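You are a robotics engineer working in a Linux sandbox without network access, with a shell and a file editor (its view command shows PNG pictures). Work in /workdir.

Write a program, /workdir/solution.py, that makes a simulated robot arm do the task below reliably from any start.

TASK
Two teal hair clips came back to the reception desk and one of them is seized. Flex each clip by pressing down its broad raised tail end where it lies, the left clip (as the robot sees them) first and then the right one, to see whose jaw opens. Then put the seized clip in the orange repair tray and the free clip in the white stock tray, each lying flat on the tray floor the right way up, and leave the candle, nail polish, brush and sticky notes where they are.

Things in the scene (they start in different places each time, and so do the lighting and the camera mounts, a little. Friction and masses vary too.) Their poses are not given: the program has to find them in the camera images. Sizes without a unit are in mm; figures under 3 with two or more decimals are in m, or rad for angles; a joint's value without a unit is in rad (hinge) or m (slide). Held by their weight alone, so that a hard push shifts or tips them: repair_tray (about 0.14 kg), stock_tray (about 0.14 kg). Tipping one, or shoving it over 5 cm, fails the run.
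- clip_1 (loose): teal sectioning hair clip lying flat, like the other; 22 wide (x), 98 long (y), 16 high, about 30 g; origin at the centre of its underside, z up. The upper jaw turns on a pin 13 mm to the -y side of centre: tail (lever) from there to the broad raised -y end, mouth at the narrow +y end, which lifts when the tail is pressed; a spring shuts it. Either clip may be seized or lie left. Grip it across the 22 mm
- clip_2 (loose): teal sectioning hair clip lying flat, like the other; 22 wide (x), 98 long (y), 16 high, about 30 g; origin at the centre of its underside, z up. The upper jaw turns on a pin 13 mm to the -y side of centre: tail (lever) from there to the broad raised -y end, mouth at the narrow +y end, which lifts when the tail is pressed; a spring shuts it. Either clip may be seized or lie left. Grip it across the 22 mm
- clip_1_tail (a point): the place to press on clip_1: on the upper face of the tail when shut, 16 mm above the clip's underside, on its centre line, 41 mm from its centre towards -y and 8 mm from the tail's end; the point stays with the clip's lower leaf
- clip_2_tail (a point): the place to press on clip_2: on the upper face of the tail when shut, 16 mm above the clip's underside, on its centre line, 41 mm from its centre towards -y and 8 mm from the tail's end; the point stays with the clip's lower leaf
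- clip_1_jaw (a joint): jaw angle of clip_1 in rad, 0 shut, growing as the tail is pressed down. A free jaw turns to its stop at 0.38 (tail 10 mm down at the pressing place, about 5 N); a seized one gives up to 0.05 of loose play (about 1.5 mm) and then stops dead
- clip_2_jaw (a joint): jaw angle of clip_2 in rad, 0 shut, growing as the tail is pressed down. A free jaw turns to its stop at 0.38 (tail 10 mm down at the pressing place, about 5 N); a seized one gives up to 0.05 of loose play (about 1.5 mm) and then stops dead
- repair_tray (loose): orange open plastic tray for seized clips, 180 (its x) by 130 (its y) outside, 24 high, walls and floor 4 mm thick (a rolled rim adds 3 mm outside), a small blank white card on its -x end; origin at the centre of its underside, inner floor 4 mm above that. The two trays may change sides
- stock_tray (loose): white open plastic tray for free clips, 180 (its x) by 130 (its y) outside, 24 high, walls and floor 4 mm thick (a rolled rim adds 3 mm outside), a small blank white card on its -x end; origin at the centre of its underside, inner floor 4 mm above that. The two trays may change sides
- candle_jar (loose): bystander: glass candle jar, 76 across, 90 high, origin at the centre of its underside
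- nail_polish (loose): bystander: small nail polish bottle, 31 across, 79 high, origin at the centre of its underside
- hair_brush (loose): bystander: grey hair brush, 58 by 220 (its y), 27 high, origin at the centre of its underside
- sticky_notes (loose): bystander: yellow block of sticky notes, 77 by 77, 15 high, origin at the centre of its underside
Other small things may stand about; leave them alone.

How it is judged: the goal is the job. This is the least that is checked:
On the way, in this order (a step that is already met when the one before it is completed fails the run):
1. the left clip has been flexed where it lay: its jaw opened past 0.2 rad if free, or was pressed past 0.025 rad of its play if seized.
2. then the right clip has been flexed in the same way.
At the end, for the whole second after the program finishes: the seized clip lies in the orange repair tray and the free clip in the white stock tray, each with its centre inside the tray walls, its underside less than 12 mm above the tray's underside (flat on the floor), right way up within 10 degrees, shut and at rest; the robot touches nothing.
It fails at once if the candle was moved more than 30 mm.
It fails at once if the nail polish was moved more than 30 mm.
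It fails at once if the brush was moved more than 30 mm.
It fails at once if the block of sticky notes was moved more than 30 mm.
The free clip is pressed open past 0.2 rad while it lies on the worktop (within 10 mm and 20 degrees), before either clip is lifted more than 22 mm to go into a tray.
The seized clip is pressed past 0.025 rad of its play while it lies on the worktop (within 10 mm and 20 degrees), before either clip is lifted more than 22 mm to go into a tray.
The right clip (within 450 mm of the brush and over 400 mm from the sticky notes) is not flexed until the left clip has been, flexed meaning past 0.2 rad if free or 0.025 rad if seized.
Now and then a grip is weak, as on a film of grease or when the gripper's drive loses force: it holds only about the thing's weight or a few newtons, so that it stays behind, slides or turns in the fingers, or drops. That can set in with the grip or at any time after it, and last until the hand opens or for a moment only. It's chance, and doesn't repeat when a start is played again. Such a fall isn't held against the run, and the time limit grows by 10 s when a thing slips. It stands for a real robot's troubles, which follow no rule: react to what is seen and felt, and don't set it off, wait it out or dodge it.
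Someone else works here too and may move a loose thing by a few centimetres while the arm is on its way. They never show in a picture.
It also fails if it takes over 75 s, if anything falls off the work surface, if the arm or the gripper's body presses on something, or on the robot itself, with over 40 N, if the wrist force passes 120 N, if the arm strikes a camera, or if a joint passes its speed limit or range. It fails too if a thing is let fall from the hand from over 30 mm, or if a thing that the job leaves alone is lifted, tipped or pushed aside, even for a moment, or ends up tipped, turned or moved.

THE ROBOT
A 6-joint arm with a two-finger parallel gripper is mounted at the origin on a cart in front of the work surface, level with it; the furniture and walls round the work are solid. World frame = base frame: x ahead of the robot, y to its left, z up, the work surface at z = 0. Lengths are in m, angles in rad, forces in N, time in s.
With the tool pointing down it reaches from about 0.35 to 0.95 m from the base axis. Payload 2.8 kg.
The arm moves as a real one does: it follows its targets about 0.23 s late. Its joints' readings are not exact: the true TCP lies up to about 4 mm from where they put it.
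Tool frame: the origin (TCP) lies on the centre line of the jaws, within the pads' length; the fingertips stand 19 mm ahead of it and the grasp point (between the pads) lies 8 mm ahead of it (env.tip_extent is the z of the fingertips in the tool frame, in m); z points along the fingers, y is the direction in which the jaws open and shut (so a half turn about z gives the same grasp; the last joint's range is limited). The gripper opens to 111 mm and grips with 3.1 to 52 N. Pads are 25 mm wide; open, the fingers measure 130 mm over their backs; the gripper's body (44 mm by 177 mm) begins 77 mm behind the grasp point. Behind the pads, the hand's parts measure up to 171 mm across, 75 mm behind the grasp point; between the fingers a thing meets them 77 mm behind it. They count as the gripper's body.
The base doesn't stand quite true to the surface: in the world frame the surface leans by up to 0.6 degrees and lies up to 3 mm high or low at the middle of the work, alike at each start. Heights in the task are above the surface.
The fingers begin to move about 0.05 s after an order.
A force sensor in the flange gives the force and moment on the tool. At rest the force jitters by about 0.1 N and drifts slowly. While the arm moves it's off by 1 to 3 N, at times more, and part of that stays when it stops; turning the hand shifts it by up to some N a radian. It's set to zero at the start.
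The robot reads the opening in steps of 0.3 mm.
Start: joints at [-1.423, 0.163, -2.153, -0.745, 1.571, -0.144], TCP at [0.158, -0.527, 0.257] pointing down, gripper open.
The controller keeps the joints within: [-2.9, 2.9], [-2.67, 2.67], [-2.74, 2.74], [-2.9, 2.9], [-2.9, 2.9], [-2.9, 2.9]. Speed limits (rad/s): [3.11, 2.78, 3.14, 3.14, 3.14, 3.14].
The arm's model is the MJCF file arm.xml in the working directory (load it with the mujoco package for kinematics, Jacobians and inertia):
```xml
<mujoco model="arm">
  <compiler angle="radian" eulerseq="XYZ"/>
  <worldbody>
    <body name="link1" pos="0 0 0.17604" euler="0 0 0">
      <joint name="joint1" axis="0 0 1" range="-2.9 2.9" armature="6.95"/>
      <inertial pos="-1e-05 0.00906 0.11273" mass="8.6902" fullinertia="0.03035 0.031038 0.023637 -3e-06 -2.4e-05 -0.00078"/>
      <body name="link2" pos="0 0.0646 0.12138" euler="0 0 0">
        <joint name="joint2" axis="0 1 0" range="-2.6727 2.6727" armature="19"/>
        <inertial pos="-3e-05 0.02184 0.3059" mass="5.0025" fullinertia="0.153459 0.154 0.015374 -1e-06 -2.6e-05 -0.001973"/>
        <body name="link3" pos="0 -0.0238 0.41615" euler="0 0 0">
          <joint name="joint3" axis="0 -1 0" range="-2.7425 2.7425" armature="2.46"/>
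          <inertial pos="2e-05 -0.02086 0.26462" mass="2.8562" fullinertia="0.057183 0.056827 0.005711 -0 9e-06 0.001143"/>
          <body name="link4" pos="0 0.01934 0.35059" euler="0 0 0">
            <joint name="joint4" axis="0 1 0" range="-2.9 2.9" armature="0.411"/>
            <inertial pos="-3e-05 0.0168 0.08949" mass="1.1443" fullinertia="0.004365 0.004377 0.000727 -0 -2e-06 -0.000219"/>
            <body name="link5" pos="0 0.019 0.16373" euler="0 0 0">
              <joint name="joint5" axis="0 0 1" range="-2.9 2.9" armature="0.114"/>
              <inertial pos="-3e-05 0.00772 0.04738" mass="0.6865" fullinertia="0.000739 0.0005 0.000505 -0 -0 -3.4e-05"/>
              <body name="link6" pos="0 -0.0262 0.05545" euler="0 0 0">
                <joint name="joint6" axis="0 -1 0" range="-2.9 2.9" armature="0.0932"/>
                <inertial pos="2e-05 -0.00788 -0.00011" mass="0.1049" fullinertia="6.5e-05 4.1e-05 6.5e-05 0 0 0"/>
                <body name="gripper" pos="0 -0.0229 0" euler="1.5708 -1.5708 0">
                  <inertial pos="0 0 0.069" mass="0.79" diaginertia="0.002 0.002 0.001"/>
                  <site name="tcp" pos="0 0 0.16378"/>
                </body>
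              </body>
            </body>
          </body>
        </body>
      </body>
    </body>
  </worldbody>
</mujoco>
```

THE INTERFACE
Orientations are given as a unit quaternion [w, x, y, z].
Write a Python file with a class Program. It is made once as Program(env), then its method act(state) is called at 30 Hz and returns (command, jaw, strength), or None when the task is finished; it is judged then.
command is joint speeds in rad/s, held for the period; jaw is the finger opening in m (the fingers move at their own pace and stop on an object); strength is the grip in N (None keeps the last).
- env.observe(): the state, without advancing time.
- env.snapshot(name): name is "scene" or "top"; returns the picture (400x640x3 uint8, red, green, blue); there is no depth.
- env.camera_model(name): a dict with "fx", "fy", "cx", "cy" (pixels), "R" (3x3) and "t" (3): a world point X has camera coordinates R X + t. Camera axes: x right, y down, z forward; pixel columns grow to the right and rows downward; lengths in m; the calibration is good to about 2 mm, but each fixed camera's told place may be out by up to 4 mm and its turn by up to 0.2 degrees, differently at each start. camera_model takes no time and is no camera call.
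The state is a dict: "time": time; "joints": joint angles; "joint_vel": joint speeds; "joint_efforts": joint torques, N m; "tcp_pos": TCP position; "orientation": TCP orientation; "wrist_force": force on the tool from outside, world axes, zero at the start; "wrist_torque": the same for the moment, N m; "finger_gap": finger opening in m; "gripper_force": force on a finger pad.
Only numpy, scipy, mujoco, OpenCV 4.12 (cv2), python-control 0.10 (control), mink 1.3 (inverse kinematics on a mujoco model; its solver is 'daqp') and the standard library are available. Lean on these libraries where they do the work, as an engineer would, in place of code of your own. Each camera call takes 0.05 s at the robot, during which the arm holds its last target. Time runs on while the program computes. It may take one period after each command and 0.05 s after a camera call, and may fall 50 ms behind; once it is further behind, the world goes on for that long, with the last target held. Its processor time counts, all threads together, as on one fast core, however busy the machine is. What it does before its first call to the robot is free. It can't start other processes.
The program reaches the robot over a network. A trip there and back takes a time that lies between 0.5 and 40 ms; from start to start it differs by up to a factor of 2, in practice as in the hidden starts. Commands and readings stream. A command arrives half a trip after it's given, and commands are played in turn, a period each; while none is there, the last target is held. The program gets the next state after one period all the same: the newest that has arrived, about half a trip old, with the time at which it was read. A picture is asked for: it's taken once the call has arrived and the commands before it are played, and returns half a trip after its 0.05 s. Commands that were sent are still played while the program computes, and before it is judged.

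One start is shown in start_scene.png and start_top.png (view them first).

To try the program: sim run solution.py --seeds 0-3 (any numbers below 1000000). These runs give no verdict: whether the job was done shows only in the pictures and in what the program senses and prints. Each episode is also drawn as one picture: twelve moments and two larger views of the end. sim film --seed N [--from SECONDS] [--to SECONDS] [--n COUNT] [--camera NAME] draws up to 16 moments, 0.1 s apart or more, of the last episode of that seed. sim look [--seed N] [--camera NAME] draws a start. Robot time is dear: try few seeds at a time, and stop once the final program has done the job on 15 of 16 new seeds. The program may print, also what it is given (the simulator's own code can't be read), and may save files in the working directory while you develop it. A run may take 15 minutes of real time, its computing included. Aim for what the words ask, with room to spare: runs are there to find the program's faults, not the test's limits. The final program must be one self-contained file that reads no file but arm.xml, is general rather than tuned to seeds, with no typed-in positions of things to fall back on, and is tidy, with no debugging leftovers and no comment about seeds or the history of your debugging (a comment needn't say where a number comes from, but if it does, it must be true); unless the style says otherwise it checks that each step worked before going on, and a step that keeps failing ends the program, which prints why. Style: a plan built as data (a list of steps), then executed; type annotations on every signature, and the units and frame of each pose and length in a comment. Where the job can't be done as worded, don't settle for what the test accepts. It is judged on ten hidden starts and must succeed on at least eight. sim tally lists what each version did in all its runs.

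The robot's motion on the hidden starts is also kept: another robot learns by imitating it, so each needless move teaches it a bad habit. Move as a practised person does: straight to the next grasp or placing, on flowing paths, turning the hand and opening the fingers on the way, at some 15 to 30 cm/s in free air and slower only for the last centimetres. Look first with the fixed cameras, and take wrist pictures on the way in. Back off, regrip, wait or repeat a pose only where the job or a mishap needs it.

View /workdir/start_scene.png

View /workdir/start_top.png

```bash
cd /workdir; ls -la; cat arm.xml | head -5; sim --help; sim run --help; sim look --help; sim film --help; nproc; python -V
```

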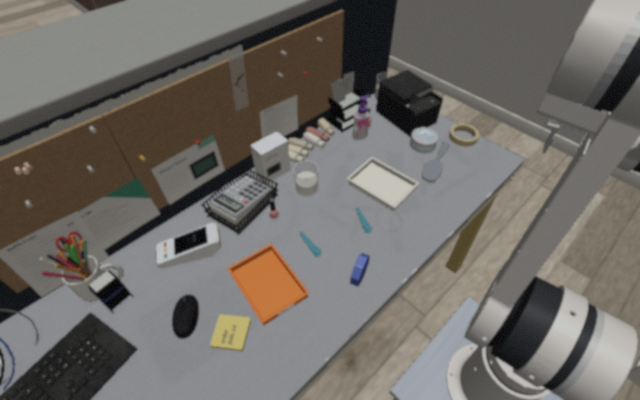

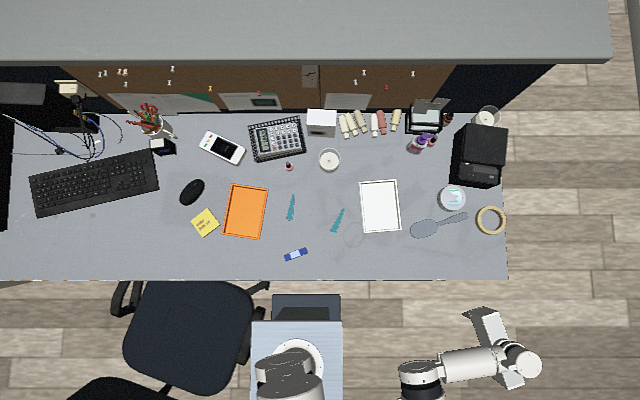

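```text
total 804
drwxr-xr-x  3 agent agent   4096 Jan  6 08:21 .
drwxr-xr-x 23 root  root    4096 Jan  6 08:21 ..
-rw-r--r--  1 agent agent   2086 Jan  1  1970 arm.xml
drwxr-xr-x  2 agent agent   4096 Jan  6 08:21 pics
-rw-r--r--  1 agent agent 363064 Jan  1  1970 start_scene.png
-rw-r--r--  1 agent agent 440247 Jan  1  1970 start_top.png
<mujoco model="arm">
  <compiler angle="radian" eulerseq="XYZ"/>
  <worldbody>
    <body name="link1" pos="0 0 0.17604" euler="0 0 0">
      <joint name="joint1" axis="0 0 1" range="-2.9 2.9" armature="6.95"/>
usage: sim [-h] {run,look,film,tally} ...

positional arguments:
  {run,look,film,tally}

options:
  -h, --help            show this help message and exit
usage: sim run [-h] [--seeds SEEDS] [--film] program

positional arguments:
  program

options:
  -h, --help     show this help message and exit
  --seeds SEEDS
  --film
usage: sim look [-h] [--seed SEED] [--camera CAMERA]

options:
  -h, --help       show this help message and exit
  --seed SEED
  --camera CAMERA
usage: sim film [-h] [--seed SEED] [--from START] [--to STOP] [--n N]
                [--camera CAMERA]

options:
  -h, --help       show this help message and exit
  --seed SEED
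  --from START
  --to STOP
  --n N
  --camera CAMERA
4
Python 3.13.15
```

```bash
cd /workdir; mkdir -p data; cat > grab.py <<'E'
import numpy as np, pickle, time, os
class Program:
    def __init__(s, env):
        s.env=env
        d={}
        for n in ("top","scene"):
            d[n]=[env.snapshot(n) for _ in range(3)]
            d[n+"_cam"]=env.camera_model(n)
        d["state"]=env.observe()
        print(d["state"], env.tip_extent, [a for a in dir(env) if not a.startswith('_')])
        print(d["top_cam"],d["scene_cam"])
        i=len(os.listdir("data"))
        pickle.dump(d,open(f"data/g{i:03d}_{time.time_ns()}.pkl","wb"))
    def act(s,state): return None
E
time sim run grab.py --seeds 0-1; ls data pics; sim look --seed 2
```

```text
seed 0: ran (1.64 s)
  peaks (forces smoothed over 0.04 s; joint_speed as a share of its limit): {'wrist_N': 0.02, 'joint_speed': 0.0}
  printed:
    {'time': 0.3417, 'joints': array([-1.42340164,  0.16307903, -2.15382816, -0.74449451,  1.5708014 ,
           -0.14440139]), 'joint_vel': array([-0.00085318, -0.00140144,  0.00061629, -0.00047714, -0.00247657,
            0.0031344 ]), 'joint_efforts': array([ 1.05548014e-01, -2.28956012e+01,  2.42065830e+01, -4.31877060e+00,
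            1.53338112e-02, -4.32381856e-02]), 'tcp_pos': array([ 0.15815375, -0.52633109,  0.25683828]), 'orientation': array([-5.72407411e-04,  8.02393918e-01, -5.96794226e-01, -5.70528034e-04]), 'wrist_force': array([-0.09802219,  0.0385889 ,  0.17205309]), 'wrist_torque': array([ 0.00462418,  0.00519907, -0.00788609]), 'gripper_force': 0.0, 'finger_gap': 0.110925} 0.019 ['PlanningError', 'camera_model', 'observe', 'snapshot', 'tip_extent']
    {'fx': 373.82135993149376, 'fy': 373.82135993149376, 'cx': 322.2329604768824, 'cy': 200.54716435747613, 'R': array([[ 0.00404562, -0.99996813,  0.00688269],
           [-0.98829377, -0.00504789, -0.15247931],
           [ 0.15250919, -0.00618525, -0.9882827 ]]), 't': array([-0.06891012,  0.59167889,  1.26546317])} {'fx': 386.62916830027774, 'fy': 386.62916830027774, 'cx': 328.26648735352694, 'cy': 200.78906700283608, 'R': array([[-0.75221333, -0.65876864, -0.01410645],
           [-0.4964421 ,  0.58067832, -0.64525803],
           [ 0.43326706, -0.47836866, -0.76383446]]), 't': array([0.35948548, 0.35991644, 0.82893057])}
seed 1: ran (1.63 s)
  peaks (forces smoothed over 0.04 s; joint_speed as a share of its limit): {'wrist_N': 0.02, 'joint_speed': 0.0}
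  printed:
    {'time': 0.3333, 'joints': array([-1.42340393,  0.16308051, -2.15382688, -0.74449622,  1.57079929,
           -0.14439855]), 'joint_vel': array([ 0.00132818,  0.00078897, -0.00072441, -0.00270272, -0.00010023,
            0.00022018]), 'joint_efforts': array([ 1.96776327e-03, -2.29149481e+01,  2.41060669e+01, -4.25700254e+00,
            1.04490319e-02, -2.43239403e-02]), 'tcp_pos': array([ 0.15815222, -0.52633239,  0.25683846]), 'orientation': array([-5.71126477e-04,  8.02392387e-01, -5.96796285e-01, -5.70738294e-04]), 'wrist_force': array([ 0.11026021, -0.24772909, -0.26552066]), 'wrist_torque': array([ 0.0024256 , -0.00226694,  0.01317578]), 'gripper_force': 0.0, 'finger_gap': 0.110925} 0.019 ['PlanningError', 'camera_model', 'observe', 'snapshot', 'tip_extent']
    {'fx': 373.82135993149376, 'fy': 373.82135993149376, 'cx': 322.2329604768824, 'cy': 200.54716435747613, 'R': array([[-0.0192352 , -0.99976401,  0.01009591],
           [-0.99159001,  0.01778342, -0.12819126],
           [ 0.12798147, -0.01247679, -0.99169808]]), 't': array([-0.07546539,  0.5637882 ,  1.27604339])} {'fx': 386.62916830027774, 'fy': 386.62916830027774, 'cx': 328.26648735352694, 'cy': 200.78906700283608, 'R': array([[-7.14318265e-01, -6.99820925e-01, -2.98611675e-04],
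           [-5.33511495e-01,  5.44839646e-01, -6.46927542e-01],
           [ 4.52896127e-01, -4.61952847e-01, -7.62551419e-01]]), 't': array([0.38488638, 0.3812781 , 0.82381107])}
2 run
data:
g000_1799223735167415859.pkl
g001_1799223735234248417.pkl

pics:
picture: /workdir/pics/look_1.png

real	0m3.892s
user	0m0.020s
sys	0m0.004s
```

```bash
cd /workdir; sim run grab.py --seeds 2-11 | grep ^seed; cat > view.py <<'E'
import pickle,glob,cv2,numpy as np
fs=sorted(glob.glob('data/g*.pkl'))
T=[];S=[]
for f in fs:
    d=pickle.load(open(f,'rb'))
    T.append(cv2.resize(d['top'][0][120:290,170:490],None,fx=2,fy=2,interpolation=cv2.INTER_CUBIC))
    S.append(cv2.resize(d['scene'][0][130:350,170:490],None,fx=2,fy=2,interpolation=cv2.INTER_CUBIC))
for n,L in (('T',T),('S',S)):
    cv2.imwrite(f'{n}.png',np.vstack([np.hstack(L[i:i+3]) for i in range(0,12,3)])[...,::-1])
E
python view.py
```

View /workdir/T.png

View /workdir/S.png

```text
seed 2: ran (1.63 s)
seed 3: ran (1.65 s)
seed 4: ran (1.64 s)
seed 5: ran (1.64 s)
seed 6: ran (1.64 s)
seed 7: ran (1.66 s)
seed 8: ran (1.65 s)
seed 9: ran (1.66 s)
seed 10: ran (1.65 s)
seed 11: ran (1.67 s)
```

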